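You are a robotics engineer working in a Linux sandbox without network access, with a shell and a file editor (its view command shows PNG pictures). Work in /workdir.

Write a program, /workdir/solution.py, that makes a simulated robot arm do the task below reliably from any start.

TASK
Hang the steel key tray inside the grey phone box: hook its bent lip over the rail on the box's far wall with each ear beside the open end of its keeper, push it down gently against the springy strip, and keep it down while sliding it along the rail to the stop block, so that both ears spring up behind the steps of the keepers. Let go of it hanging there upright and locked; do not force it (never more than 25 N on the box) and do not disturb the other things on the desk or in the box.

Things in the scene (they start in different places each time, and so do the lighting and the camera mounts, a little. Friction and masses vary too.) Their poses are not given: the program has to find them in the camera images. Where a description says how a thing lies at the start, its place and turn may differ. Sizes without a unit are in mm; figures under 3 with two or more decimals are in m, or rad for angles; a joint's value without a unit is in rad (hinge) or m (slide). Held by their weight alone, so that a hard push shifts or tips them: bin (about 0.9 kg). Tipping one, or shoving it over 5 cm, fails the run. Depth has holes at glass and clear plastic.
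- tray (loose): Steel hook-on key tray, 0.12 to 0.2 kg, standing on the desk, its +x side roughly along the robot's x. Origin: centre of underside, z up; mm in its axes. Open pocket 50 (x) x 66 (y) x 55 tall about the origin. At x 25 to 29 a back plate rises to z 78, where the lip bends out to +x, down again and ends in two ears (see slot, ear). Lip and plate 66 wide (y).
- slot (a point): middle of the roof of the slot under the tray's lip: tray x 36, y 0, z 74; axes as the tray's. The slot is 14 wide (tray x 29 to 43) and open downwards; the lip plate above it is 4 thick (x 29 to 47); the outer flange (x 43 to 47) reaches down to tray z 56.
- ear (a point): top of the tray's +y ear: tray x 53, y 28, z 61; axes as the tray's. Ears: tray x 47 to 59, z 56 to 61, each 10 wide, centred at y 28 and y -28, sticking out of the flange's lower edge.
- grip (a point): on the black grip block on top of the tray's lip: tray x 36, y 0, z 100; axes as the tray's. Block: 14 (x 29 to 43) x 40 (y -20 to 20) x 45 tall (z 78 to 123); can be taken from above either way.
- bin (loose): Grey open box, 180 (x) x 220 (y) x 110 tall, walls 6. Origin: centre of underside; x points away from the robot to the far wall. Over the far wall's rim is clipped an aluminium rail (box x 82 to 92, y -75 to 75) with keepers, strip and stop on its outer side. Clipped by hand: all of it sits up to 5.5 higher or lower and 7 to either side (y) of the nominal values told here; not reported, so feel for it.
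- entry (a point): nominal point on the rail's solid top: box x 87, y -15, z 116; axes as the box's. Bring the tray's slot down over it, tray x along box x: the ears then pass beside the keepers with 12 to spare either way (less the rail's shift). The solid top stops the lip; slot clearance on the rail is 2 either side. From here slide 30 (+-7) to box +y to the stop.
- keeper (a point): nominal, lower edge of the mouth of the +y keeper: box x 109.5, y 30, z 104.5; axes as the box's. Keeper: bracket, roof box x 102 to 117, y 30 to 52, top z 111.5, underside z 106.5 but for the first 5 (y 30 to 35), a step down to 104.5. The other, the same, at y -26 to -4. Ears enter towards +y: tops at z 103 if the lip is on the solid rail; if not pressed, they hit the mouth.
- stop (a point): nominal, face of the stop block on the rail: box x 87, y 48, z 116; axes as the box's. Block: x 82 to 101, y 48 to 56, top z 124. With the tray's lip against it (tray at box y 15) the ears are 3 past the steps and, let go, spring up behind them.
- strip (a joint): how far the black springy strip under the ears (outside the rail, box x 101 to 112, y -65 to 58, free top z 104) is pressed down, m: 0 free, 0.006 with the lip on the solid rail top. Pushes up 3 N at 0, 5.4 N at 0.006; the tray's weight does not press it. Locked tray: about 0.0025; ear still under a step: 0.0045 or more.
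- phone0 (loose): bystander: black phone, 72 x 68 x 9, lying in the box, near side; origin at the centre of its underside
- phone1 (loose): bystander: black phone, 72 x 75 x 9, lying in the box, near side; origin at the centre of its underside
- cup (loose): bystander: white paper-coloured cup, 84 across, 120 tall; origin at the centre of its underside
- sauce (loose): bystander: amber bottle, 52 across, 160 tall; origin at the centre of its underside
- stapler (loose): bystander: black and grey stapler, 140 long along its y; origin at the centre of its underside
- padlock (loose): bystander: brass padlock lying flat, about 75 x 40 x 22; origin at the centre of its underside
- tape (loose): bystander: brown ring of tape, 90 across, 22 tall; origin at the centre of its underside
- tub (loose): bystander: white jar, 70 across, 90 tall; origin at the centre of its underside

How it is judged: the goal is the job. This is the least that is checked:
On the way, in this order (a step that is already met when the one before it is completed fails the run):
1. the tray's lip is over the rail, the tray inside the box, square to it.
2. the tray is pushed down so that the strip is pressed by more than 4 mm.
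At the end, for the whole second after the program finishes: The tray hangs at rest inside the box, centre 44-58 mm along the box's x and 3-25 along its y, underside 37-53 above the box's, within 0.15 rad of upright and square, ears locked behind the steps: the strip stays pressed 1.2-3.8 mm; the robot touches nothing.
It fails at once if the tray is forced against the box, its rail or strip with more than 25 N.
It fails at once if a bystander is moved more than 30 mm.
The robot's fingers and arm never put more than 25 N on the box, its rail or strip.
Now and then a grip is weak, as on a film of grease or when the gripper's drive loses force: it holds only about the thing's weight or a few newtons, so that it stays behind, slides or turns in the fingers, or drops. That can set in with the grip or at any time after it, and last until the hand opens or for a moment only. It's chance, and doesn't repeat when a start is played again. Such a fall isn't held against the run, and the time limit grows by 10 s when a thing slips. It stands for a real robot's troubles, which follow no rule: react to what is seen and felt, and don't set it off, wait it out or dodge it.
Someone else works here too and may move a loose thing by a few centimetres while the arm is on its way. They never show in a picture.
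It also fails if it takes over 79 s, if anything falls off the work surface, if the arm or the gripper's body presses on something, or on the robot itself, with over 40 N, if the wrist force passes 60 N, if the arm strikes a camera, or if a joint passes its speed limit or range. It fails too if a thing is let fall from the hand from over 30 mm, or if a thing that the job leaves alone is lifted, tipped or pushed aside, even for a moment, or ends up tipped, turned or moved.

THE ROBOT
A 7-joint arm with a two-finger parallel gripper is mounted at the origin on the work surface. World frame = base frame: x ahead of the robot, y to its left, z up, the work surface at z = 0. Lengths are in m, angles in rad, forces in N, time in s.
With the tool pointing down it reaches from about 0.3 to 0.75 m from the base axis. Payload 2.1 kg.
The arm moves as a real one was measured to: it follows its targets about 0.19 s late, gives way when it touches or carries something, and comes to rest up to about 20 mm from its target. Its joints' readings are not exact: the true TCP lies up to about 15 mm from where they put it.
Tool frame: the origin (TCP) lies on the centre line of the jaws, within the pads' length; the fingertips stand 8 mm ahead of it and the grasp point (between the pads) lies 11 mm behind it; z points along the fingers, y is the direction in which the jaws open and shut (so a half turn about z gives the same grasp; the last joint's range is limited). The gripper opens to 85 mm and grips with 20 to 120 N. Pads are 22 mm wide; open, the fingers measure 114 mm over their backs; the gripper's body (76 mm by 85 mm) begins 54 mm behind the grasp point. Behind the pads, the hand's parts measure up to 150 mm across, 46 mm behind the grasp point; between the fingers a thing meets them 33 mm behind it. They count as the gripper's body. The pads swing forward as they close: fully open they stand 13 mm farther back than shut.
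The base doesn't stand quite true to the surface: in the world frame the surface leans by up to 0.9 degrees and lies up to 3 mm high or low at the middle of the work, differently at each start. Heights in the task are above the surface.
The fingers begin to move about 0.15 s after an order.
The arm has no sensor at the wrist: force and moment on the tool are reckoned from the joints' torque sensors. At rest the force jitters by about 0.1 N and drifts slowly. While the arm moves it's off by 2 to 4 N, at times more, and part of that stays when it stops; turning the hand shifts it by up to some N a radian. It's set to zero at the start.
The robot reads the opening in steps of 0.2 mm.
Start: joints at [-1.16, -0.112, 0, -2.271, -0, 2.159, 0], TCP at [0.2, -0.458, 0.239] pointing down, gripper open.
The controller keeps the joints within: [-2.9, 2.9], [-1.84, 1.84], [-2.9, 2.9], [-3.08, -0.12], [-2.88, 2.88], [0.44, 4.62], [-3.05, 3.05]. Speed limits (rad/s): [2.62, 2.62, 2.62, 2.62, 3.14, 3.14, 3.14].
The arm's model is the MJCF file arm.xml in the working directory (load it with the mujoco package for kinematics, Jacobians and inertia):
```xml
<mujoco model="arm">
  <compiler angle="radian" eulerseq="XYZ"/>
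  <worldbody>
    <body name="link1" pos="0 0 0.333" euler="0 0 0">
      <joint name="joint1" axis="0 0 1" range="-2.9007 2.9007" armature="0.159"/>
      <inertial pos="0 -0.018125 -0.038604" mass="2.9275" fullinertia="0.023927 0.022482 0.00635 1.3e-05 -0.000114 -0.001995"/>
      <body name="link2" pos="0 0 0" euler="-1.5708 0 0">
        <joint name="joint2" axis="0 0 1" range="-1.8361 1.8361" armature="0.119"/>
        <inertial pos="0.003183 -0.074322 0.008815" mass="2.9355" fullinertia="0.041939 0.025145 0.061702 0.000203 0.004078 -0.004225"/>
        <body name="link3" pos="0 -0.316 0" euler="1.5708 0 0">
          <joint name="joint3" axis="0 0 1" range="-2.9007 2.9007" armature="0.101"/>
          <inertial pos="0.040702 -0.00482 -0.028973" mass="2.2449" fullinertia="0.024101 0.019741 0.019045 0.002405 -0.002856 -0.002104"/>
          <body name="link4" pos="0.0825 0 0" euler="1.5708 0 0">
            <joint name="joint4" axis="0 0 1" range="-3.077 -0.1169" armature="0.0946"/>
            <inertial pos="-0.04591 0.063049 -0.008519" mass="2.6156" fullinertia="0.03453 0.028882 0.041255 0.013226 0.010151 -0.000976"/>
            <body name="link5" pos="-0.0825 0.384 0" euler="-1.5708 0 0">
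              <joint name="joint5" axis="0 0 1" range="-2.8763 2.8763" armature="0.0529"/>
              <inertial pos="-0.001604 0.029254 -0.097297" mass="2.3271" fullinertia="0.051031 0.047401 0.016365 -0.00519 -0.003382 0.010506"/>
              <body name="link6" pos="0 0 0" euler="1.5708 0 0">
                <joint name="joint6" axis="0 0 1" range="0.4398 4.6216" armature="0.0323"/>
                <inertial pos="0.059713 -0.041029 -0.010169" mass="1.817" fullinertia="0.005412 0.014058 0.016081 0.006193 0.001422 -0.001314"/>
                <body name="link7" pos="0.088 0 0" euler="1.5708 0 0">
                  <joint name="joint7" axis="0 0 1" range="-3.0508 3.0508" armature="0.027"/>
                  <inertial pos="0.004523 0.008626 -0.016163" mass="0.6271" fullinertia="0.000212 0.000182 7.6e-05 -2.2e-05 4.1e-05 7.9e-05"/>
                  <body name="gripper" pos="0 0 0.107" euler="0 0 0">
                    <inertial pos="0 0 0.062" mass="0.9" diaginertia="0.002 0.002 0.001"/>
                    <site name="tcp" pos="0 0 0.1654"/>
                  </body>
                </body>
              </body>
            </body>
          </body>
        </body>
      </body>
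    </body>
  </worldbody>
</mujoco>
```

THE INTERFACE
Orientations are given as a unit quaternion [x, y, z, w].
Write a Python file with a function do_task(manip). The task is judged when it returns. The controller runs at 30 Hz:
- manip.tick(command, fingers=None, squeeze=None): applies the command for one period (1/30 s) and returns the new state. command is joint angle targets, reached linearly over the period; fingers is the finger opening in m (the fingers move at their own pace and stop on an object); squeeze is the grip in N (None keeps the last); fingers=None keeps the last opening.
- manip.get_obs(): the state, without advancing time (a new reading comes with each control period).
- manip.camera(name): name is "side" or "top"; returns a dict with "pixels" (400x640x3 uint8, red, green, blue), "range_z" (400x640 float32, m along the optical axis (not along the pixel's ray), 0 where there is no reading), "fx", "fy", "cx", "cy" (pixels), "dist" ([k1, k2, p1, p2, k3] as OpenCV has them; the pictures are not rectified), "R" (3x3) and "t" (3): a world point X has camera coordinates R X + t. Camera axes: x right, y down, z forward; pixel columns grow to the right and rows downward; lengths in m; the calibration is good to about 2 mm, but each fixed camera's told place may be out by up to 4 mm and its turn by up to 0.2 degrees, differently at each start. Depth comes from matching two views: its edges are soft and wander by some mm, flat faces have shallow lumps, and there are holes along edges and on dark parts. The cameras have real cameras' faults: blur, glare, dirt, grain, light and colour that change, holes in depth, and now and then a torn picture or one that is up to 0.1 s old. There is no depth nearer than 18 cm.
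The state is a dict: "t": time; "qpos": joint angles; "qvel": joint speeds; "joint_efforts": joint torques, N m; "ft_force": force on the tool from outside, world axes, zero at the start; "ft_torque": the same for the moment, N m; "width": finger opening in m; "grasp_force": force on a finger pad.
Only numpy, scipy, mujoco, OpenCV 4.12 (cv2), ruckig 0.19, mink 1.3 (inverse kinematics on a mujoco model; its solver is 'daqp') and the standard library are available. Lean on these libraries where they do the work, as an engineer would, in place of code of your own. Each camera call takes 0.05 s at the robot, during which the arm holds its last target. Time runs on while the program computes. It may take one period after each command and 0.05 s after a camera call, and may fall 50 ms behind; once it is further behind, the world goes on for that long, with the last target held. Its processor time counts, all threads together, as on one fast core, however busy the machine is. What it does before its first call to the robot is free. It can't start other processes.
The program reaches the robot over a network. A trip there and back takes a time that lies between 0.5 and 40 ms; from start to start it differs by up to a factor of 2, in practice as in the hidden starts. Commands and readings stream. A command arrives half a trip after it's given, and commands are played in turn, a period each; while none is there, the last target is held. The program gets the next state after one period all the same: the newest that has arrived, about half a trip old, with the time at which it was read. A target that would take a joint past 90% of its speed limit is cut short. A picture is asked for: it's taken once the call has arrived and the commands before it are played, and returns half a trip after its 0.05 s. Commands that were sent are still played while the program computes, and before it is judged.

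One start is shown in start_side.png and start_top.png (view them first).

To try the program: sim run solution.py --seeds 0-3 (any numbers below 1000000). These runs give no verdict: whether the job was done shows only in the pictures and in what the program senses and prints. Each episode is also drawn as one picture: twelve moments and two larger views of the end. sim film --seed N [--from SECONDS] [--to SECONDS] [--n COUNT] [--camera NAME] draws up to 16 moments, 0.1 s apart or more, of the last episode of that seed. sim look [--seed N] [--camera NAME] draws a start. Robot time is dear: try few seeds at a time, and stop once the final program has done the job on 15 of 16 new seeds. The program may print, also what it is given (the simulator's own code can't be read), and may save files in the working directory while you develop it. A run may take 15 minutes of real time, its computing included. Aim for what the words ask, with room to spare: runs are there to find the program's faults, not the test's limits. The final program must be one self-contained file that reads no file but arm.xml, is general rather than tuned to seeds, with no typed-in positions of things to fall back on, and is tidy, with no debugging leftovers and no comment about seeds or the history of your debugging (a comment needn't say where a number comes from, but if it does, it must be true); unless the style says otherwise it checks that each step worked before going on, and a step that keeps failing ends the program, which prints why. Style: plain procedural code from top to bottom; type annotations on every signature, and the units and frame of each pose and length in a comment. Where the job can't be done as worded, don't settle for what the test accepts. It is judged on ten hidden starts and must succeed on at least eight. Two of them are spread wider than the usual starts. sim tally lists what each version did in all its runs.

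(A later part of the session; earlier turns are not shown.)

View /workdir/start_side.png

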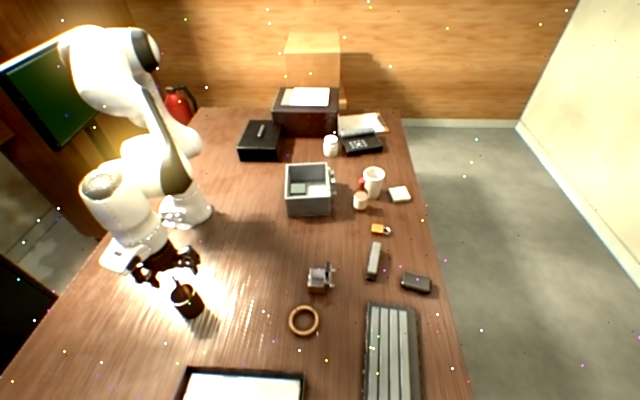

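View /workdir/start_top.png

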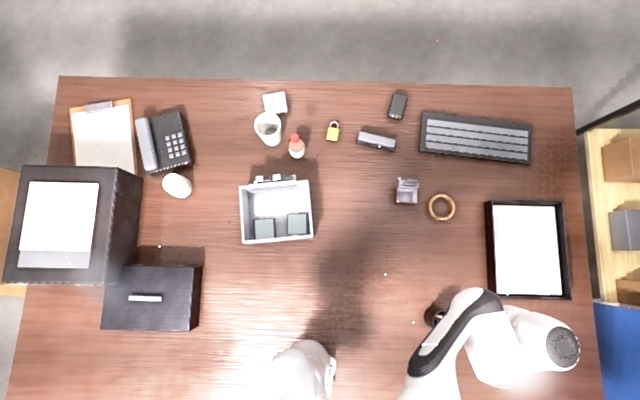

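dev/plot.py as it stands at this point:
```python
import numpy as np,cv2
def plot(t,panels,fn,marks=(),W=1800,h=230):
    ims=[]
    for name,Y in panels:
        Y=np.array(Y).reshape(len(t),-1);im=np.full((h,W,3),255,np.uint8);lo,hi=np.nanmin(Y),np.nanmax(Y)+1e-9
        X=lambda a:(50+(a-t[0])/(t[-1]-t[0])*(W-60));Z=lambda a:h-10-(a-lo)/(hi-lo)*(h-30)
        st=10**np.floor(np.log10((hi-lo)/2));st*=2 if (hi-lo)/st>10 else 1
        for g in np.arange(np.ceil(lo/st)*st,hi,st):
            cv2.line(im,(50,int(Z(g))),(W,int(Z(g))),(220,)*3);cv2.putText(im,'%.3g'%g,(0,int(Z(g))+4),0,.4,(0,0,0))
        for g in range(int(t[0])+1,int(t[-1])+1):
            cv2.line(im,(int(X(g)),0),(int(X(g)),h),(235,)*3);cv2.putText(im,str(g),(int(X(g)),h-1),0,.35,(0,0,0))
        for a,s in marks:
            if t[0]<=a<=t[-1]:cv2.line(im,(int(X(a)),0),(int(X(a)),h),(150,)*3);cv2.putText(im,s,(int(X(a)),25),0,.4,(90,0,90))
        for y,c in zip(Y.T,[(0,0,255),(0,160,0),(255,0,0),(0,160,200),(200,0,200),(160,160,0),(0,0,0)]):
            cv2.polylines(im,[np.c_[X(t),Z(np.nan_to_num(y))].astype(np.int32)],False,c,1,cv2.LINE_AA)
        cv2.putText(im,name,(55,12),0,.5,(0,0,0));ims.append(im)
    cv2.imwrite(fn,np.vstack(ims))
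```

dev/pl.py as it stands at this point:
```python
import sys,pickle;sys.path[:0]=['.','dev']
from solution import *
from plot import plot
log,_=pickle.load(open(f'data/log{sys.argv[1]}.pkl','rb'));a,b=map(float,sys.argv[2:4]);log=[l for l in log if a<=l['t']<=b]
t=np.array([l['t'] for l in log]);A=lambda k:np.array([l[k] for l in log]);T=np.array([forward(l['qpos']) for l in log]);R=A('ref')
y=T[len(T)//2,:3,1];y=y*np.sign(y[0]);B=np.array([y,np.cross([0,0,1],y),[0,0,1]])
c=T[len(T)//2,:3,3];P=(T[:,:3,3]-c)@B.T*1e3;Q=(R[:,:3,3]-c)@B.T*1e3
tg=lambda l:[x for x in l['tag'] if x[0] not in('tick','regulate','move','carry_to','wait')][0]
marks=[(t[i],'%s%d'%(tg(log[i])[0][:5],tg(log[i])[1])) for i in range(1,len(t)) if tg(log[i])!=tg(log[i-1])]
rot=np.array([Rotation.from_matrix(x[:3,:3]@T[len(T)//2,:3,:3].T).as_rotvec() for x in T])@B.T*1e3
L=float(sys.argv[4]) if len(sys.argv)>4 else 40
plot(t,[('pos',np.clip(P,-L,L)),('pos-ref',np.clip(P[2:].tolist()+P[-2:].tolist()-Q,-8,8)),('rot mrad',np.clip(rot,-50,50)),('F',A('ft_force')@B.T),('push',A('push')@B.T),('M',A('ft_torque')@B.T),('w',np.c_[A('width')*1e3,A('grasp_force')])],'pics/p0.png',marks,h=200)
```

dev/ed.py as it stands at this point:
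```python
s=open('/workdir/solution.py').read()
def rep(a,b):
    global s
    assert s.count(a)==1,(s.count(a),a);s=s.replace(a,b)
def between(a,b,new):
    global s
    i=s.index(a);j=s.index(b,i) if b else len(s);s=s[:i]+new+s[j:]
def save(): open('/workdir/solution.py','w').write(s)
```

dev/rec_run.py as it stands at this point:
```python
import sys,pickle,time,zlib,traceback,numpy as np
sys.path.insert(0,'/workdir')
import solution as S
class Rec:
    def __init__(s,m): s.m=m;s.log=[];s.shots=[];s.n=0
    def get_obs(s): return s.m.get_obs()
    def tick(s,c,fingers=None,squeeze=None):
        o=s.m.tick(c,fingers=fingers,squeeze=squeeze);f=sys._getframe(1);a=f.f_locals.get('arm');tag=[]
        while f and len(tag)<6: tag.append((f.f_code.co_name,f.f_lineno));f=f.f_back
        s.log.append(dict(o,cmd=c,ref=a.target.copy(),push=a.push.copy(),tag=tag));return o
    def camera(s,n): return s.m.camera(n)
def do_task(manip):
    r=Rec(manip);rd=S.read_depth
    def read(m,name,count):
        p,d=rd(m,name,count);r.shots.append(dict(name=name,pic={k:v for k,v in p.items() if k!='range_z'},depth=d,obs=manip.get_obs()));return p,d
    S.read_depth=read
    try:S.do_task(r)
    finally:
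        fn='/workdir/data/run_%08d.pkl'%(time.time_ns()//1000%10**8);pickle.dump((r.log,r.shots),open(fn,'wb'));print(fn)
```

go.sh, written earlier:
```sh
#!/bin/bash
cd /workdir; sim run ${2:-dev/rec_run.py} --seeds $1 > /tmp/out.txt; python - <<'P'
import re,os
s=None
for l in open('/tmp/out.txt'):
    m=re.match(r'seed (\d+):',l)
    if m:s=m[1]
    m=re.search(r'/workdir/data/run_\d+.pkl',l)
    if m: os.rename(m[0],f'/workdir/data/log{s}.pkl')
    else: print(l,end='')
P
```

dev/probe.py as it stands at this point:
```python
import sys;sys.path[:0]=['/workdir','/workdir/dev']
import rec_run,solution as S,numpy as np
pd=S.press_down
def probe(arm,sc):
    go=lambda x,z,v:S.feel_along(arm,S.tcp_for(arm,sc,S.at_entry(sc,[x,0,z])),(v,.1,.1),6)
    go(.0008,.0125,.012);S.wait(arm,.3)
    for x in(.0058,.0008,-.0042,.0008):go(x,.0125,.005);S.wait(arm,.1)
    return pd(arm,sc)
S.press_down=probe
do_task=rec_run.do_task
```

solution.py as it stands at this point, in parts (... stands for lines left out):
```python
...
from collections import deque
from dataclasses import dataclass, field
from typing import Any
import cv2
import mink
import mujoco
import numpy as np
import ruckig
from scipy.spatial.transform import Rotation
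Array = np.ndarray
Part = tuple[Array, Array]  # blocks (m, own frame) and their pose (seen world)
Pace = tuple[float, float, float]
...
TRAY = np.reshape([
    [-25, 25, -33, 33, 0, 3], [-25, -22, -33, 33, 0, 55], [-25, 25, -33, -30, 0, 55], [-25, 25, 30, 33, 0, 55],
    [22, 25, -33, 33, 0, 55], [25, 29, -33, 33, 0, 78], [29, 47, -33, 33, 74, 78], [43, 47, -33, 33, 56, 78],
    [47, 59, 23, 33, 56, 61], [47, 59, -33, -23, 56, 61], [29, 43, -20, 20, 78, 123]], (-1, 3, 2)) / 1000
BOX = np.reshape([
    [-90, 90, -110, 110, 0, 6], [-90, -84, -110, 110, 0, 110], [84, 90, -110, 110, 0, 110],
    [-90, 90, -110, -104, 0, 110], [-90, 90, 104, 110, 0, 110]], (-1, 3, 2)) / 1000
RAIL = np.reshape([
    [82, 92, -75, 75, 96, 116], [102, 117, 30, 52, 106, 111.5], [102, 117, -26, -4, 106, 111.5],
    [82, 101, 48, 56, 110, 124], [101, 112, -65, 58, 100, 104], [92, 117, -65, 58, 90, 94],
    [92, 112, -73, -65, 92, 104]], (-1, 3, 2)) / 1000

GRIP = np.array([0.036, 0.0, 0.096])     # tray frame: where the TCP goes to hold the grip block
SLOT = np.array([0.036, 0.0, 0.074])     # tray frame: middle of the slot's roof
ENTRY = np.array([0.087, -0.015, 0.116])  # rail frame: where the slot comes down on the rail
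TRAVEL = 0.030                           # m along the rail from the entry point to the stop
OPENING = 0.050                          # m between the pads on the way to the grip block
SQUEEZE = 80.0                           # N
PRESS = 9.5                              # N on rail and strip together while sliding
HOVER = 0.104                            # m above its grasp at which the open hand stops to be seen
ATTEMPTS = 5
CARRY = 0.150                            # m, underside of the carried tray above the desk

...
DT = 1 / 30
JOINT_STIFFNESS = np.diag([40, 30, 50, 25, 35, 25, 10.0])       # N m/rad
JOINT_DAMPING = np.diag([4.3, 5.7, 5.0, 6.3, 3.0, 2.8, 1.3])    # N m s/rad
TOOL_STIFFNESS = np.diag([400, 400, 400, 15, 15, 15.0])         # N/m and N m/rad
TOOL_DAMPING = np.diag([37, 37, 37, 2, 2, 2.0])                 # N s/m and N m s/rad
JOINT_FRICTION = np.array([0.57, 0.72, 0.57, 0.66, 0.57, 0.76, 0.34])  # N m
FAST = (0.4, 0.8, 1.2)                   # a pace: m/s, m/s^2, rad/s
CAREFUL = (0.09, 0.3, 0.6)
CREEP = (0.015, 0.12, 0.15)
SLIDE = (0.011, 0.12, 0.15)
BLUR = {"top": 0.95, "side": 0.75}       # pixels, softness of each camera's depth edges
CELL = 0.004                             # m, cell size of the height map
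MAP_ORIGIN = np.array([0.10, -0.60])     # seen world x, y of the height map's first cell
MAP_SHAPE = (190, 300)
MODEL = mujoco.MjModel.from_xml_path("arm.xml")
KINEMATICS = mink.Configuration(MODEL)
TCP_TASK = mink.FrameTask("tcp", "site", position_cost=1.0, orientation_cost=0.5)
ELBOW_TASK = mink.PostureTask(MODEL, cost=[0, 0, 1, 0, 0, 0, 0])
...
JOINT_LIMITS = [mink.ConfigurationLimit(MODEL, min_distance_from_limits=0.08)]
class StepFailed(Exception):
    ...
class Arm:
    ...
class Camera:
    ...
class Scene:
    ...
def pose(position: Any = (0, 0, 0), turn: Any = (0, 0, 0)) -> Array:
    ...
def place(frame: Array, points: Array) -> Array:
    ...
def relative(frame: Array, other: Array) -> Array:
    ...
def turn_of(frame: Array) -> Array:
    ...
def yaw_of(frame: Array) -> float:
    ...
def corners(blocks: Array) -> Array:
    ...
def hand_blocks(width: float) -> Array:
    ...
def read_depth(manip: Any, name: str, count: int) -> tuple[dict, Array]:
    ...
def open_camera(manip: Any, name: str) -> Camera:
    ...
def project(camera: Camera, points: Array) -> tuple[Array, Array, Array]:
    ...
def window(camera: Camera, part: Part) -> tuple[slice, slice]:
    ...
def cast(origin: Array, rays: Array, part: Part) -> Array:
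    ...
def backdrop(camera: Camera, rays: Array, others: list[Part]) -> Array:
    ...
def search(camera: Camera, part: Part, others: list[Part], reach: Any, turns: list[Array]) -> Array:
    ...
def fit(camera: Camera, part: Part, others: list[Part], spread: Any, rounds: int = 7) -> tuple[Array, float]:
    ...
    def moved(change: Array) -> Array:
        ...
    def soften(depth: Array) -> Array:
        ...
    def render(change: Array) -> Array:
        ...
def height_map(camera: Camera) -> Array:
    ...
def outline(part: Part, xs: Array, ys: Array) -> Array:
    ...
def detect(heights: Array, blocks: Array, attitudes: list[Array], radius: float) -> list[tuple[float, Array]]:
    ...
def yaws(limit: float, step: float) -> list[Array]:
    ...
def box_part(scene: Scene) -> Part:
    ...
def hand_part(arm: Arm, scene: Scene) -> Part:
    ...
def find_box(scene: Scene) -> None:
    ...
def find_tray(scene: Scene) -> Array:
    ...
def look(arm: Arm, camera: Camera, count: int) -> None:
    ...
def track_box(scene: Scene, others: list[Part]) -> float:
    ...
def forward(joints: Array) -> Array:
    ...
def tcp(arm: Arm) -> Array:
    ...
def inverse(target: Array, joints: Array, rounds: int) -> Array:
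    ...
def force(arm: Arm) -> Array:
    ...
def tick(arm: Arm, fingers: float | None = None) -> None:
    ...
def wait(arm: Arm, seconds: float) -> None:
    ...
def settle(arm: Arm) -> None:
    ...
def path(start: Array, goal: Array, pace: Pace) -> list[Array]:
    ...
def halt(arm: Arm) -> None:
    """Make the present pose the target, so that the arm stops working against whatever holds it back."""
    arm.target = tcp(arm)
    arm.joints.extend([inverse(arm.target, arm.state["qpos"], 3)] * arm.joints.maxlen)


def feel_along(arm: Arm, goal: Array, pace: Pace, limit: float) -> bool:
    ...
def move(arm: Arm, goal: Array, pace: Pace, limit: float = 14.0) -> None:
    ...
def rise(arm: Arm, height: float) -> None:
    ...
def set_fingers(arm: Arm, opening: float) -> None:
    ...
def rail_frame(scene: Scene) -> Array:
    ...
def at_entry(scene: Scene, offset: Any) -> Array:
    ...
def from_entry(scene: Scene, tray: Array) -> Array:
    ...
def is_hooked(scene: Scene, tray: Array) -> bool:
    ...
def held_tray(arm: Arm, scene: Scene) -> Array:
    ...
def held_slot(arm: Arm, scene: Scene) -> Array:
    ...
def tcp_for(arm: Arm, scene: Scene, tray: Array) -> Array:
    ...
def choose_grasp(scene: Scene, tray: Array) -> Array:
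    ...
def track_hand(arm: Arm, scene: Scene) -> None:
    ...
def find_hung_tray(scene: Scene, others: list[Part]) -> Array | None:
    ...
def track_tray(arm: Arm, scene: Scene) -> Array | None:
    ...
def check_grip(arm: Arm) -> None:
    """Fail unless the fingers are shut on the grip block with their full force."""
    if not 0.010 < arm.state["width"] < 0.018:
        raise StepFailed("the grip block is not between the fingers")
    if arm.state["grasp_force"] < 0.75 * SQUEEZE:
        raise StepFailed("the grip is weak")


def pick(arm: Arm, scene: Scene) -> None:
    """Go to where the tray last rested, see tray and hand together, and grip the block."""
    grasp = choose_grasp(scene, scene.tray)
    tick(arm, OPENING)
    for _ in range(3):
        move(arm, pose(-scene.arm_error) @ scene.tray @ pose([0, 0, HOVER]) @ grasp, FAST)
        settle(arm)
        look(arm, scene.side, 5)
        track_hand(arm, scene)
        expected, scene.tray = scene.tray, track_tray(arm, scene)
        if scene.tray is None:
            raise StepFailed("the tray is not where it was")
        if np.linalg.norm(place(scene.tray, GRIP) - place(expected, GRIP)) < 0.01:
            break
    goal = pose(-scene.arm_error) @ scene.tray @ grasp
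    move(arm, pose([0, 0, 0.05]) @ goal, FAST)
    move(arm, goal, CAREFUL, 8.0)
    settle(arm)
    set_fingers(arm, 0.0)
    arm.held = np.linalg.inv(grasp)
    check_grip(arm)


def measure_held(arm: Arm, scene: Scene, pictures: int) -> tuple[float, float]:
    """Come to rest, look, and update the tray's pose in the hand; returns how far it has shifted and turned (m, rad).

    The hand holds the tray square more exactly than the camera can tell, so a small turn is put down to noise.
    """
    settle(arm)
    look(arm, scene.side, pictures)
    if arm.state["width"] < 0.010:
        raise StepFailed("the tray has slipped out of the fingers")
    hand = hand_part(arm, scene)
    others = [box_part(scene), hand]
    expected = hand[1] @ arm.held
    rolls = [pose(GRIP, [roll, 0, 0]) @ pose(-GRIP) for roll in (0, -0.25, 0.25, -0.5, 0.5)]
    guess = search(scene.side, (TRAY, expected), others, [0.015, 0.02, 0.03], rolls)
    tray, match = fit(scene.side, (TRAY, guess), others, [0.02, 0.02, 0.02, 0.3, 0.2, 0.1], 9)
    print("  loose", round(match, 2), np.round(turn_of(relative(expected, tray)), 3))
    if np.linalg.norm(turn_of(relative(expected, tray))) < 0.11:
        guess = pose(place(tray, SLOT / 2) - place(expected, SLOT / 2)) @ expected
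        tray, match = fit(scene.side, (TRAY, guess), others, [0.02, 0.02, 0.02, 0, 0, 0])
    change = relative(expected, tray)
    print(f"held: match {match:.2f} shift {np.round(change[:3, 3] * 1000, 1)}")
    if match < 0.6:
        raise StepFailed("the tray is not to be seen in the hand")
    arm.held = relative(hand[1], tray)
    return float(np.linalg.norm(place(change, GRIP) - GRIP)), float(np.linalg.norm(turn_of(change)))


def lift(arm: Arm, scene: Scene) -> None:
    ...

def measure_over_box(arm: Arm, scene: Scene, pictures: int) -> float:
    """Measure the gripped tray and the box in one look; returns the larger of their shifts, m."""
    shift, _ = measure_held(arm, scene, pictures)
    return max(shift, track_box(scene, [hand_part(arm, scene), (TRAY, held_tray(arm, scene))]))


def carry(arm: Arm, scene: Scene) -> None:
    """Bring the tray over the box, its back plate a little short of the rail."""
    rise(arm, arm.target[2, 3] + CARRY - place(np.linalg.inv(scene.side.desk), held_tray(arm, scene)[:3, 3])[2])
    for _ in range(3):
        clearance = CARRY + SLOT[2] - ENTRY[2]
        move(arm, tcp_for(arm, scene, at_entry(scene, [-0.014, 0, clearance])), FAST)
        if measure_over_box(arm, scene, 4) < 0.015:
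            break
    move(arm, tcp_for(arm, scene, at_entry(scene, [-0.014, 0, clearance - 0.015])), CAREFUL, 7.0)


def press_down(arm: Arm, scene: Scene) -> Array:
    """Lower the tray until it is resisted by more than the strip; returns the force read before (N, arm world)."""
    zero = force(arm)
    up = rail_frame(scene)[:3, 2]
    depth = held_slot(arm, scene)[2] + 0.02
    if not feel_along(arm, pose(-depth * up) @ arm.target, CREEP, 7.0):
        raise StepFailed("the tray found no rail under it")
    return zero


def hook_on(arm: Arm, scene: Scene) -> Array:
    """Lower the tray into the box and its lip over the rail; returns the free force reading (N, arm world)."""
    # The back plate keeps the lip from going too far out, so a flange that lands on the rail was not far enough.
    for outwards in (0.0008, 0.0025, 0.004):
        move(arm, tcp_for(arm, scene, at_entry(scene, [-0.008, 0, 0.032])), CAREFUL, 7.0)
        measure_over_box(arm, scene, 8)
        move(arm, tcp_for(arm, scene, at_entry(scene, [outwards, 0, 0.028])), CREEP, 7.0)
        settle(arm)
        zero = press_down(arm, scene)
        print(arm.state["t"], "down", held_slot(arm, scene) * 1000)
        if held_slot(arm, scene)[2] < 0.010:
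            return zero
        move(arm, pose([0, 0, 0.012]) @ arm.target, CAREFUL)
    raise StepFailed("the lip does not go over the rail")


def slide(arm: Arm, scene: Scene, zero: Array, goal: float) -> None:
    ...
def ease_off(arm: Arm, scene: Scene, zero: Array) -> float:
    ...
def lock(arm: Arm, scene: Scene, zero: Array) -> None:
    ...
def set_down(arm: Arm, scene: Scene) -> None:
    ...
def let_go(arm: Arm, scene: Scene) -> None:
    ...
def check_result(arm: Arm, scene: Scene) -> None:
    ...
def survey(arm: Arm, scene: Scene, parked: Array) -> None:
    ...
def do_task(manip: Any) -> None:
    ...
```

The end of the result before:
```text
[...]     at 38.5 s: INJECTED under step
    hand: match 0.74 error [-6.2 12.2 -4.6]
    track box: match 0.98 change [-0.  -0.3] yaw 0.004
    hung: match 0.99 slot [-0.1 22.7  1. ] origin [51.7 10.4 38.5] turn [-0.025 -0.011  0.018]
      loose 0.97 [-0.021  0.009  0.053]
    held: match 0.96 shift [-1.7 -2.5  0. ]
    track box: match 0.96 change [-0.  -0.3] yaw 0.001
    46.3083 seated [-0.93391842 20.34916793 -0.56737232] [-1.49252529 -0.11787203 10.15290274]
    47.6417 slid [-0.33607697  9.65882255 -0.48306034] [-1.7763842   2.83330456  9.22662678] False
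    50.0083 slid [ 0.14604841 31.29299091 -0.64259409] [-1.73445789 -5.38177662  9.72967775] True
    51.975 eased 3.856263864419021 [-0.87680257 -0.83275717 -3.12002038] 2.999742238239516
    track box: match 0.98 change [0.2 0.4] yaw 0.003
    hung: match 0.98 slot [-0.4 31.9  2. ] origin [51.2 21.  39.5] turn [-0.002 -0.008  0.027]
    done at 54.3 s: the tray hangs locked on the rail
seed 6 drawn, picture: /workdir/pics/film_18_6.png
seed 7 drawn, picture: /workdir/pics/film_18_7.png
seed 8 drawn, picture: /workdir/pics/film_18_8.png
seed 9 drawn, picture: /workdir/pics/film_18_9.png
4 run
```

```bash
cd /workdir; cat > dev/pp.py <<'E'
import sys,pickle;sys.path[:0]=['.','dev']
from solution import *
from plot import plot
pan=[]
for sd in (6,7,8,9):
    log,_=pickle.load(open(f'data/log{sd}.pkl','rb'));log=[l for l in log if any(x[0]=='probe' for x in l['tag'])][40:190]
    T=np.array([forward(l['qpos']) for l in log]);y=T[0,:3,1]*np.sign(T[0,0,1]);R=np.array([l['ref'][:3,3] for l in log])
    pan.append((str(sd),np.c_[(T[:,:3,3]-R[10])@y*1e3+.8,(R-R[10])@y*1e3+.8,np.array([l['ft_force'] for l in log])@y,5*np.array([l['ft_torque'] for l in log])@np.cross([0,0,1],y)]))
plot(np.arange(150)/30,pan,'pics/p1.png',h=300)
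E
python dev/pp.py; python dev/pl.py 8 3 18 100
```

View /workdir/pics/p1.png

View /workdir/pics/p0.png

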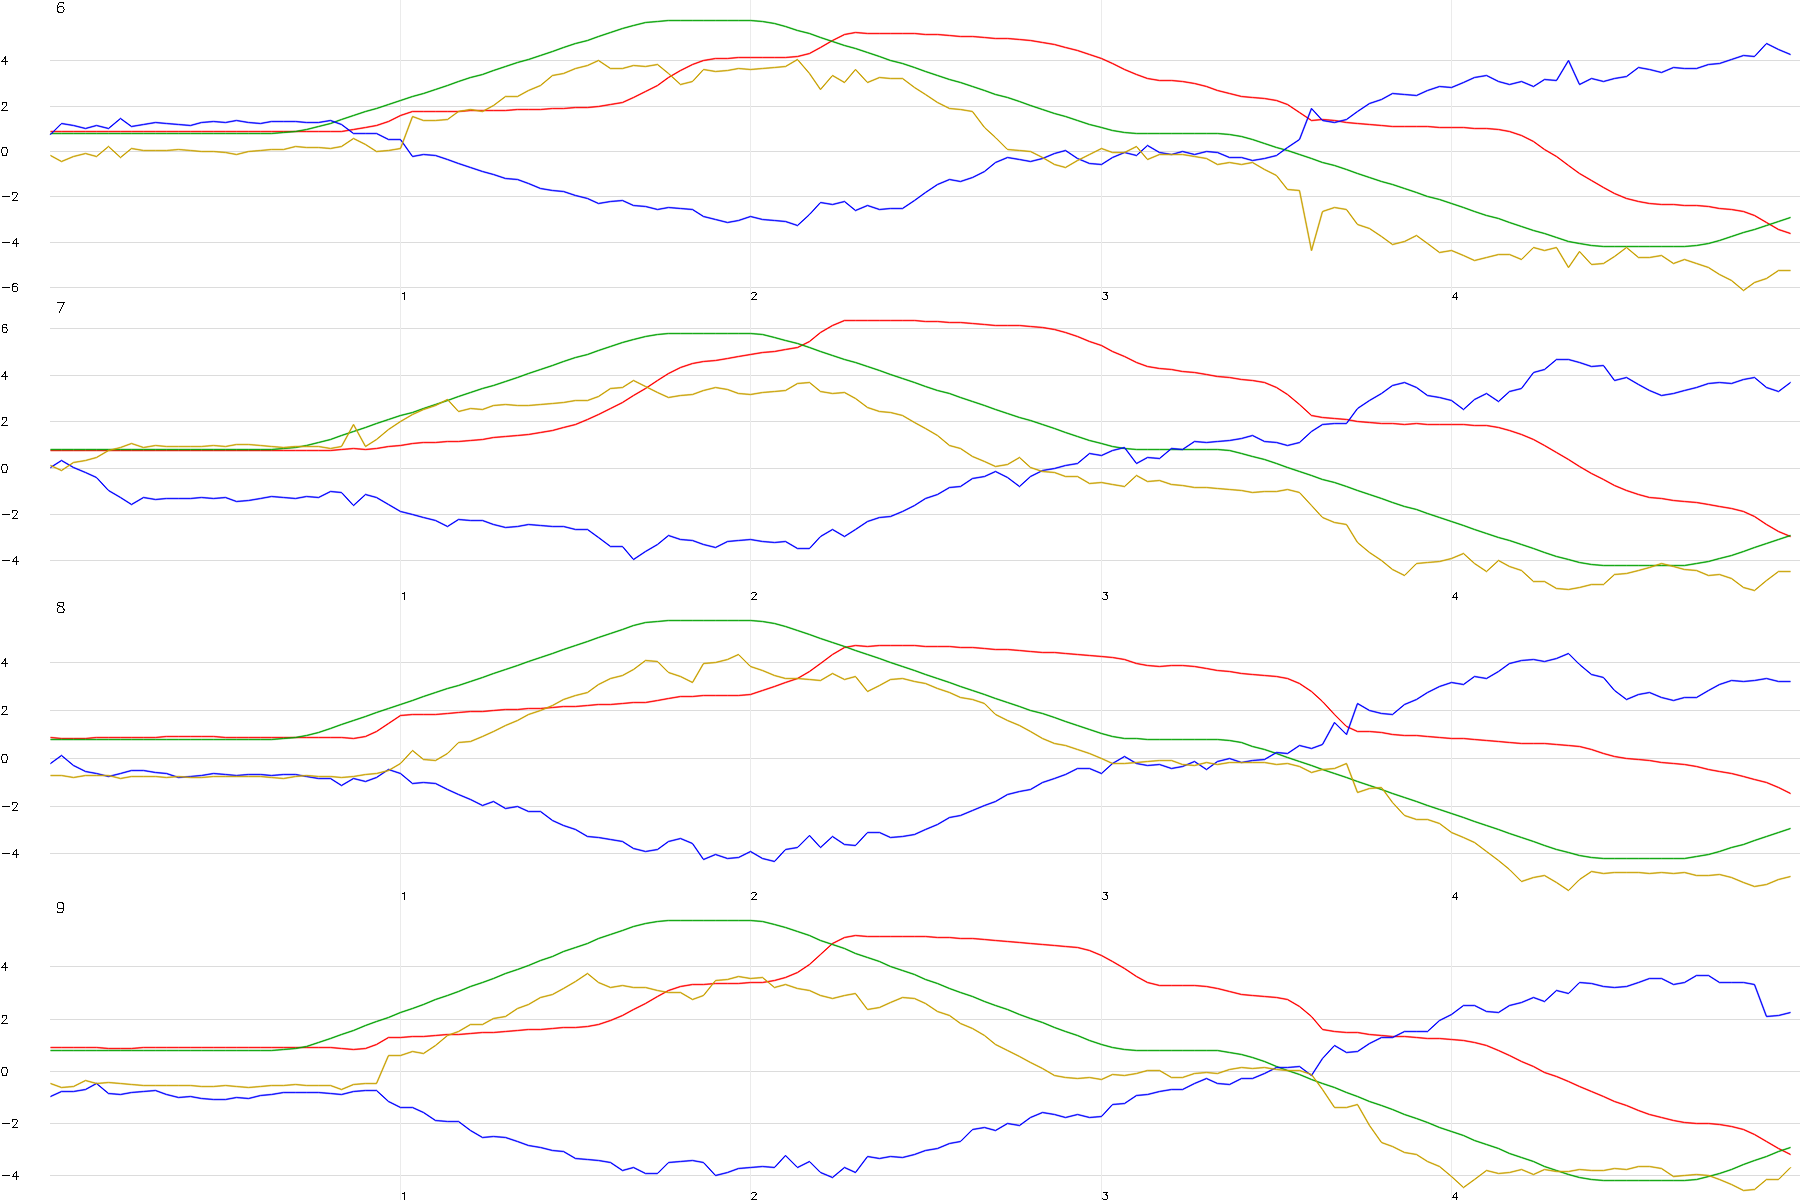

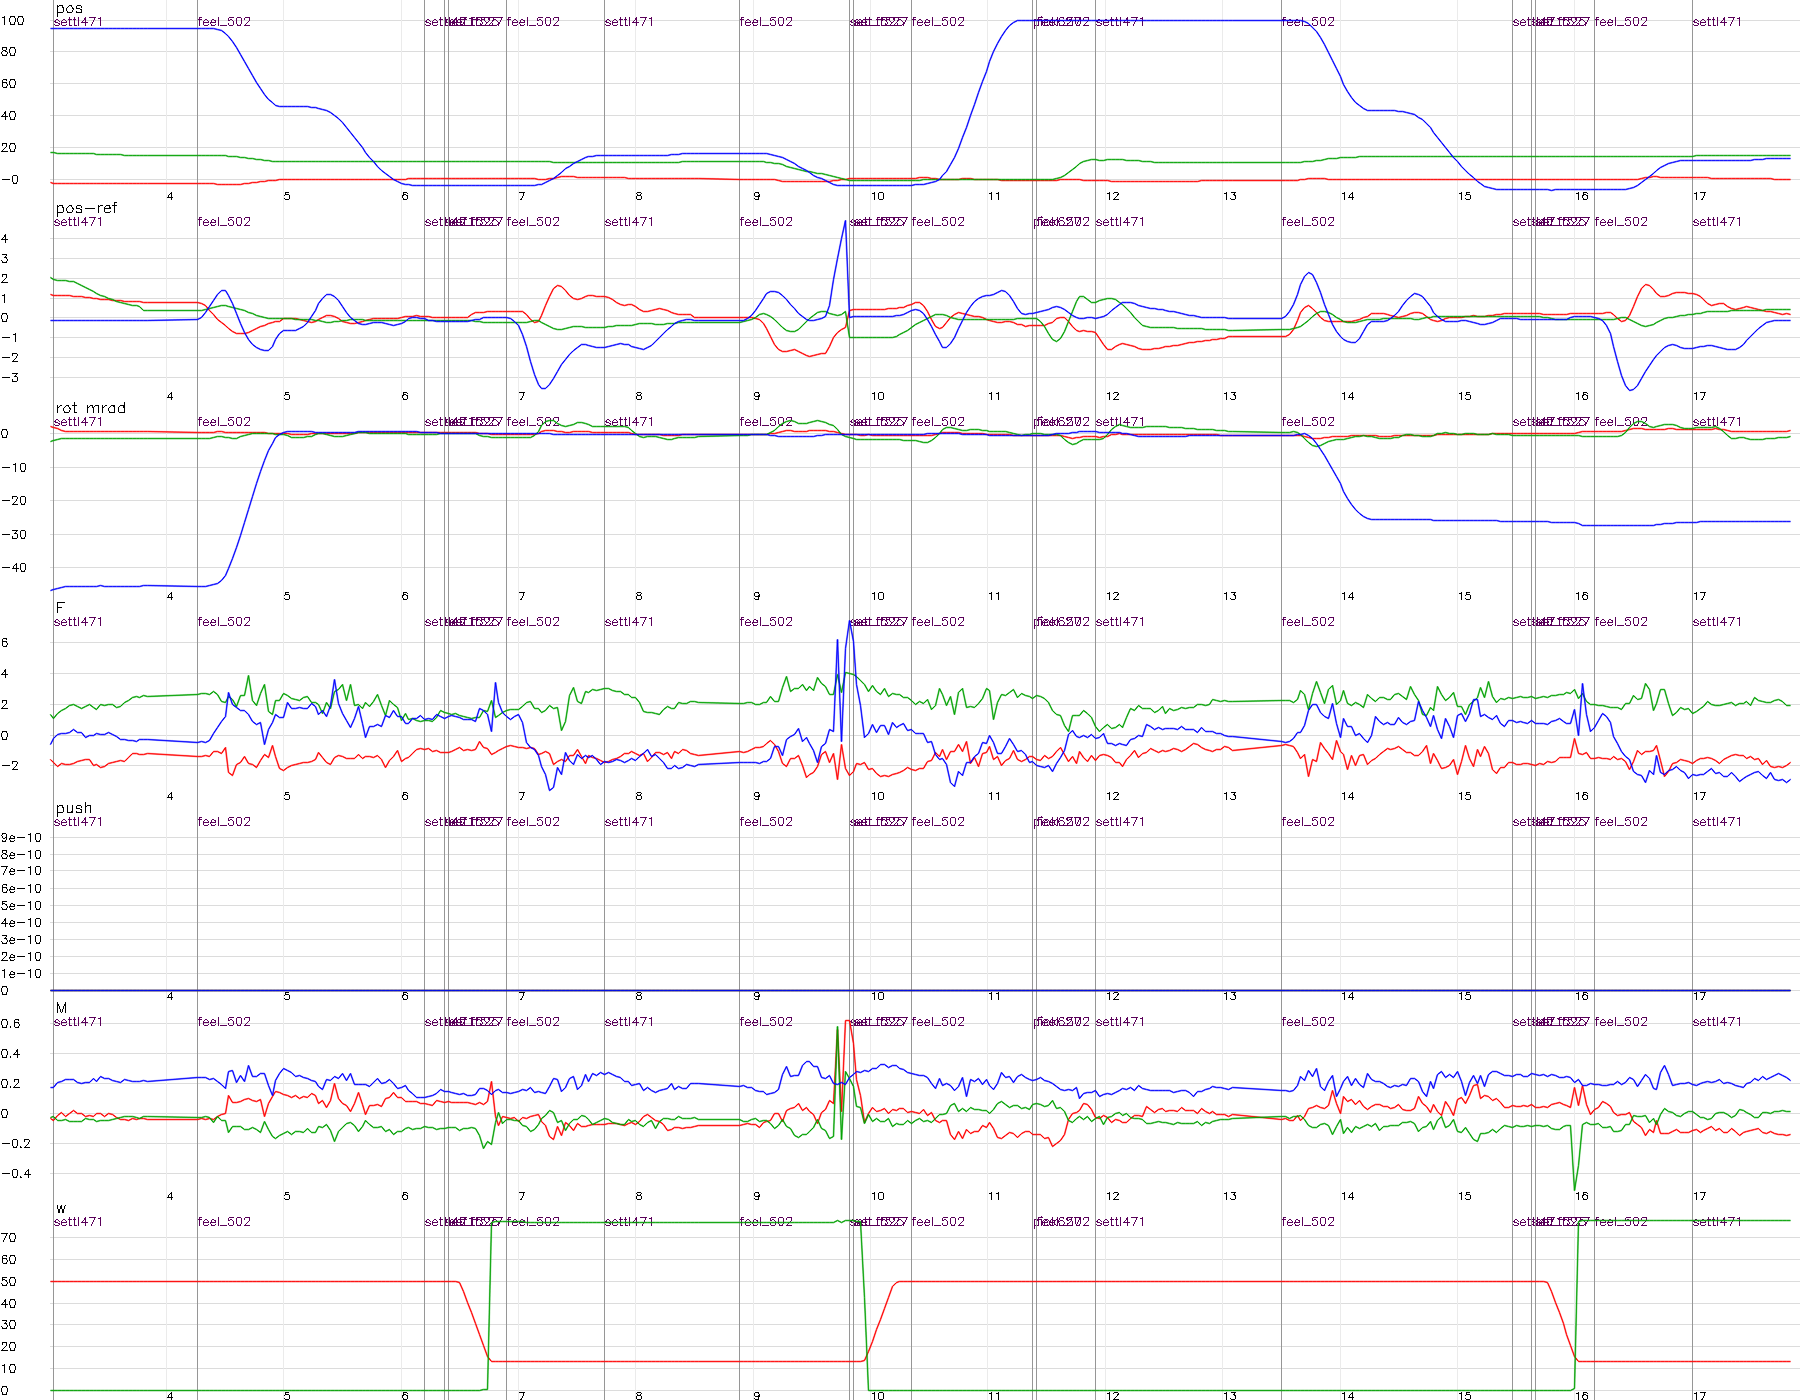

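```bash
cd /workdir; python - <<'E'
import sys;sys.path.insert(0,'dev')
from ed import *
rep("    arm.target = tcp(arm)\n","    arm.target, arm.friction = tcp(arm), np.zeros(7)\n")
rep("OPENING = 0.050","OPENING = 0.056")
between('def pick(','def measure_held(','''def pick(arm: Arm, scene: Scene) -> None:
    """Come down over the tray in stages, looking at each in case it has been moved, and grip its block."""
    grasp = choose_grasp(scene, scene.tray)
    tick(arm, OPENING)
    stages = [(HOVER, FAST, 14.0), (0.047, FAST, 12.0), (0.0, CAREFUL, 6.0)]  # m above the grasp, pace, N
    stage = 0
    for count in range(8):
        height, pace, limit = stages[stage]
        move(arm, pose(-scene.arm_error) @ scene.tray @ pose([0, 0, height]) @ grasp, pace, limit)
        settle(arm)
        look(arm, scene.side, 4)
        if count == 0:
            track_hand(arm, scene)
        expected, scene.tray = scene.tray, track_tray(arm, scene)
        if scene.tray is None:
            raise StepFailed("the tray is not where it was")
        if np.linalg.norm(place(scene.tray, GRIP) - place(expected, GRIP)) > (0.006 if stage else 0.02):
            if stage == 2:
                move(arm, pose([0, 0, stages[1][0]]) @ arm.target, CAREFUL)
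            stage = min(stage, 1)
        elif stage < 2:
            stage += 1
        else:
            set_fingers(arm, 0.0)
            arm.held = np.linalg.inv(grasp)
            check_grip(arm)
            return
    raise StepFailed("the tray does not stay in one place")


''')
between('def carry(','def press_down(','''def carry(arm: Arm, scene: Scene) -> None:
    """Bring the tray over the box and lower its pocket into it, well short of the rail."""
    rise(arm, arm.target[2, 3] + CARRY - place(np.linalg.inv(scene.side.desk), held_tray(arm, scene)[:3, 3])[2])
    above, inside = [-0.02, 0, CARRY + SLOT[2] - ENTRY[2]], [-0.02, 0, 0.034]  # m from the entry point, rail frame
    for _ in range(3):
        move(arm, tcp_for(arm, scene, at_entry(scene, above)), FAST)
        if measure_over_box(arm, scene, 4) > 0.02:
            continue
        if not feel_along(arm, tcp_for(arm, scene, at_entry(scene, inside)), CAREFUL, 6.0):
            return
    raise StepFailed("the tray does not get into the box")


''')
between('    for outwards in (','        settle(arm)\n        zero','''    for outwards in (0.0, 0.002, 0.0035):
        if measure_over_box(arm, scene, 8) > 0.012:
            move(arm, tcp_for(arm, scene, at_entry(scene, [-0.015, 0, 0.034])), CAREFUL, 6.0)
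            measure_over_box(arm, scene, 8)
        move(arm, tcp_for(arm, scene, at_entry(scene, [outwards, 0, 0.029])), (0.025, 0.1, 0.3), 6.0)
''')
rep("        move(arm, pose([0, 0, 0.012]) @ arm.target, CAREFUL)\n","        move(arm, pose([0, 0, 0.03 - held_slot(arm, scene)[2]]) @ arm.target, CAREFUL)\n")
save()
E
cat > dev/fault2.py <<'E'
import sys;sys.path[:0]=['/workdir','/workdir/dev']
import rec_run,solution as S,numpy as np,os
tk=S.tick;st=dict(n=0,done=False,at=np.random.default_rng().integers(35,150))
def tick(arm,fingers=None):
    f=sys._getframe(1);names=[]
    while f:names.append(f.f_code.co_name);f=f.f_back
    if 'carry' in names:st['n']+=1
    if st['n']==st['at']:fingers=.018;print('INJECT drop',arm.state['t'],st['n'],arm.target[:3,3])
    if st['n']==st['at']+7:fingers=0.;st['n']+=1
    tk(arm,fingers)
S.tick=tick
do_task=rec_run.do_task
E
dev/go.sh 10-13 dev/fault2.py
```

```text
seed 10: ran (24.23 s, 1.9 s of it while the program computed)
  peaks (forces smoothed over 0.04 s; joint_speed as a share of its limit): {'wrist_N': 3.19, 'joint_speed': 0.42}
  printed:
    box: match 0.95 0.98 yaw -0.211 -0.213
    rail [[0.0, -4.6, -2.4], [0.0, -3.2, -2.9]]
    hung: match 0.16 slot [ -4.7  15.3 -35.8] origin [45.  -5.6  4.2] turn [0.052 0.021 0.157]
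    tray: match 0.92
    hand: match 0.72 error [-2.4 14.  -3.2]
    tray match 0.99 change [-0.6 -2.2] 0.047
    tray match 0.99 change [0.2 0.1] -0.003
    tray match 0.97 change [-0.3 -0.4] 0.003
      loose 0.96 [-0.006  0.01   0.012]
    held: match 0.95 shift [-0.9 -1.   0.2]
      loose 1.01 [-0.024 -0.008  0.018]
    held: match 0.99 shift [-5.3 -4.4  1.9]
    track box: match 0.99 change [ 0.2 -0.5] yaw -0.004
    INJECT drop 14.4333 131 [0.56298557 0.16099376 0.24170653]
    at 16.3 s: the tray has slipped out of the fingers
    box: match 0.97 0.99 yaw -0.211 -0.214
    rail [[0.0, -4.0, -2.6], [0.0, -3.9, -3.0]]
    hung: match 0.34 slot [-11.3   2.6 -25.3] origin [ 26.7 -34.3  24.2] turn [-0.252  0.188  0.012]
    tray: match 0.10
    at 21.8 s: the tray is not to be seen
    box: match 0.97 0.99 yaw -0.211 -0.214
    rail [[-0.0, -4.0, -2.6], [-0.0, -3.8, -3.0]]
    hung: match 0.31 slot [-12.1   6.4 -26.8] origin [ 26.2 -34.7  23.9] turn [-0.297  0.191  0.04 ]
    tray: match 0.10
    at 21.8 s: the tray is not to be seen
    box: match 0.97 0.99 yaw -0.211 -0.213
    rail [[0.0, -4.0, -2.6], [0.0, -3.8, -3.0]]
    hung: match 0.32 slot [-11.6   5.9 -26. ] origin [ 27.1 -33.6  23.9] turn [-0.281  0.182  0.029]
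    tray: match 0.10
    at 21.8 s: the tray is not to be seen
    box: match 0.97 0.99 yaw -0.211 -0.213
    rail [[-0.0, -4.0, -2.6], [-0.0, -3.8, -3.0]]
    hung: match 0.32 slot [-11.5   5.3 -25.2] origin [ 27.9 -34.5  24.2] turn [-0.283  0.172  0.031]
    tray: match 0.10
    at 21.8 s: the tray is not to be seen
    giving up
seed 11: ran (22.15 s, 1.74 s of it while the program computed)
  peaks (forces smoothed over 0.04 s; joint_speed as a share of its limit): {'wrist_N': 8.97, 'joint_speed': 0.46}
  printed:
    box: match 0.95 0.97 yaw -0.280 -0.278
    rail [[0.0, -3.7, 3.6], [-0.0, -3.4, 4.1]]
    hung: match 0.26 slot [  3.7  27.1 -35.6] origin [56.  -9.4 11.8] turn [-0.199 -0.005  0.091]
    tray: match 0.99
    hand: match 0.69 error [-4.5  8.   8.9]
    tray match 0.97 change [ 0.2 -0.6] -0.047
    tray match 0.98 change [-0.1  0.1] 0.010
    tray match 0.93 change [-0.   0.1] -0.009
      loose 0.97 [-0.006  0.016  0.003]
    held: match 0.96 shift [-0.8  0.3 -1.5]
    INJECT drop 15.025 110 [0.52208574 0.20172085 0.24140612]
    at 15.6 s: the tray has slipped out of the fingers
    box: match 0.95 0.97 yaw -0.281 -0.282
    rail [[0.0, -3.9, 3.3], [-0.0, -3.9, 3.7]]
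    hung: match 0.37 slot [-16.3  38.4 -33.7] origin [24.6  1.  20.2] turn [-0.272  0.141 -0.013]
    tray: match 0.09
    at 19.7 s: the tray is not to be seen
    box: match 0.95 0.97 yaw -0.281 -0.282
    rail [[-0.0, -3.9, 3.3], [0.0, -4.0, 3.7]]
    hung: match 0.36 slot [-16.5  38.6 -33.1] origin [25.1  0.6 20.4] turn [-0.293  0.127 -0.039]
    tray: match 0.09
    at 19.7 s: the tray is not to be seen
    box: match 0.95 0.97 yaw -0.281 -0.282
    rail [[-0.0, -3.9, 3.4], [0.0, -4.0, 3.7]]
    hung: match 0.36 slot [-16.7  38.9 -33.9] origin [24.4  0.5 20.1] turn [-0.291  0.137 -0.024]
    tray: match 0.09
    at 19.7 s: the tray is not to be seen
    box: match 0.95 0.97 yaw -0.281 -0.282
    rail [[-0.0, -3.9, 3.4], [-0.0, -3.9, 3.7]]
    hung: match 0.35 slot [-16.1  38.1 -33.4] origin [25.2  1.2 20.1] turn [-0.283  0.131 -0.047]
    tray: match 0.09
    at 19.7 s: the tray is not to be seen
    giving up
seed 12: ran (21.5 s, 1.87 s of it while the program computed)
  peaks (forces smoothed over 0.04 s; joint_speed as a share of its limit): {'wrist_N': 3.05, 'joint_speed': 0.44}
  printed:
    box: match 0.88 0.94 yaw -0.190 -0.193
    rail [[-0.0, 7.2, -5.2], [-0.0, 4.5, -6.2]]
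    hung: match 0.07 slot [  5.2  65.8 -70.7] origin [ 59.3  50.7 -35.4] turn [-0.055 -0.04   0.054]
    tray: match 0.96
    hand: match 0.80 error [-14.    4.4   1.5]
    tray match 0.97 change [-2.  -3.1] 0.024
    tray match 0.98 change [-0.5  0.9] 0.005
    tray match 0.96 change [-0.4  0.6] -0.012
      loose 0.98 [-0.017 -0.003  0.018]
    held: match 0.98 shift [-1.7 -0.3 -2.4]
    INJECT drop 12.5333 45 [0.57336203 0.22143216 0.24959728]
    at 15.6 s: the tray has slipped out of the fingers
    box: match 0.94 0.98 yaw -0.190 -0.193
    rail [[-0.0, 6.5, -5.3], [-0.0, 4.5, -6.1]]
    hung: match 0.05 slot [  4.   59.9 -70.2] origin [ 52.4  48.8 -32.3] turn [-0.01   0.036  0.023]
    tray: match 0.05
    at 19.0 s: the tray is not to be seen
    box: match 0.94 0.98 yaw -0.190 -0.193
    rail [[0.0, 6.5, -5.3], [-0.0, 4.4, -6.1]]
    hung: match 0.10 slot [  5.2  55.4 -69.8] origin [ 52.   44.2 -31.1] turn [-0.003  0.058  0.038]
    tray: match 0.05
    at 19.0 s: the tray is not to be seen
    box: match 0.94 0.98 yaw -0.190 -0.193
    rail [[0.0, 6.5, -5.3], [-0.0, 4.5, -6.1]]
    hung: match 0.06 slot [  5.4  54.2 -69.6] origin [ 51.2  45.1 -30.4] turn [0.025 0.071 0.036]
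    tray: match 0.05
    at 19.0 s: the tray is not to be seen
    box: match 0.94 0.98 yaw -0.190 -0.193
    rail [[0.0, 6.5, -5.3], [-0.0, 4.5, -6.1]]
    hung: match 0.08 slot [  5.5  53.5 -69.7] origin [ 50.9  45.9 -30.2] turn [0.047 0.076 0.039]
    tray: match 0.05
    at 19.0 s: the tray is not to be seen
    giving up
seed 13: ran (22.84 s, 1.85 s of it while the program computed)
  peaks (forces smoothed over 0.04 s; joint_speed as a share of its limit): {'wrist_N': 9.67, 'joint_speed': 0.5}; upsets: ['tray was moved 32 mm at 3.2 s']
  printed:
    box: match 0.97 0.96 yaw -0.137 -0.142
    rail [[-0.0, -1.2, -4.7], [-0.0, -2.6, -5.4]]
    hung: match 0.07 slot [ -3.2  53.8 -71.6] origin [ 50.2  39.2 -35.7] turn [ 0.023 -0.032 -0.016]
    tray: match 0.97
    hand: match 0.81 error [-12.7   4.    9. ]
    tray match 0.96 change [-10.8 -31. ] 0.022
    tray match 0.94 change [0.1 0.8] -0.000
    tray match 0.95 change [0.  0.1] -0.018
    tray match 0.95 change [-0.7 -0.5] 0.022
      loose 0.95 [0.003 0.011 0.059]
    held: match 0.91 shift [ 2.3 -0.5 -0.6]
    INJECT drop 15.875 98 [ 0.44174413 -0.2958355   0.23411585]
    at 17.2 s: the tray has slipped out of the fingers
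    box: match 0.97 0.99 yaw -0.138 -0.142
    rail [[-0.0, -0.9, -5.0], [-0.0, -2.1, -5.8]]
    hung: match 0.40 slot [-14.5  22.8 -24.5] origin [29.8 -2.4 16.3] turn [-0.132  0.091 -0.022]
    tray: match 0.32
    at 20.3 s: the tray is not to be seen
    box: match 0.97 0.99 yaw -0.138 -0.143
    rail [[0.0, -0.9, -5.0], [0.0, -2.2, -5.7]]
    hung: match 0.40 slot [-14.7  24.1 -24.5] origin [29.3 -2.4 16.7] turn [-0.125  0.098  0.024]
    tray: match 0.32
    at 20.3 s: the tray is not to be seen
    box: match 0.97 0.99 yaw -0.138 -0.143
    rail [[-0.0, -0.9, -5.0], [-0.0, -2.2, -5.7]]
    hung: match 0.40 slot [-14.7  24.1 -24.6] origin [29.3 -2.5 16.6] turn [-0.129  0.099  0.02 ]
    tray: match 0.32
    at 20.3 s: the tray is not to be seen
    box: match 0.97 0.99 yaw -0.138 -0.143
    rail [[-0.0, -0.9, -5.0], [0.0, -2.2, -5.7]]
    hung: match 0.39 slot [-14.   22.4 -23.6] origin [29.9 -2.1 17.4] turn [-0.118  0.097 -0.014]
    tray: match 0.32
    at 20.3 s: the tray is not to be seen
    giving up
seed 10 drawn, picture: /workdir/pics/film_22_10.png
seed 11 drawn, picture: /workdir/pics/film_22_11.png
seed 12 drawn, picture: /workdir/pics/film_22_12.png
seed 13 drawn, picture: /workdir/pics/film_22_13.png
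4 run
```

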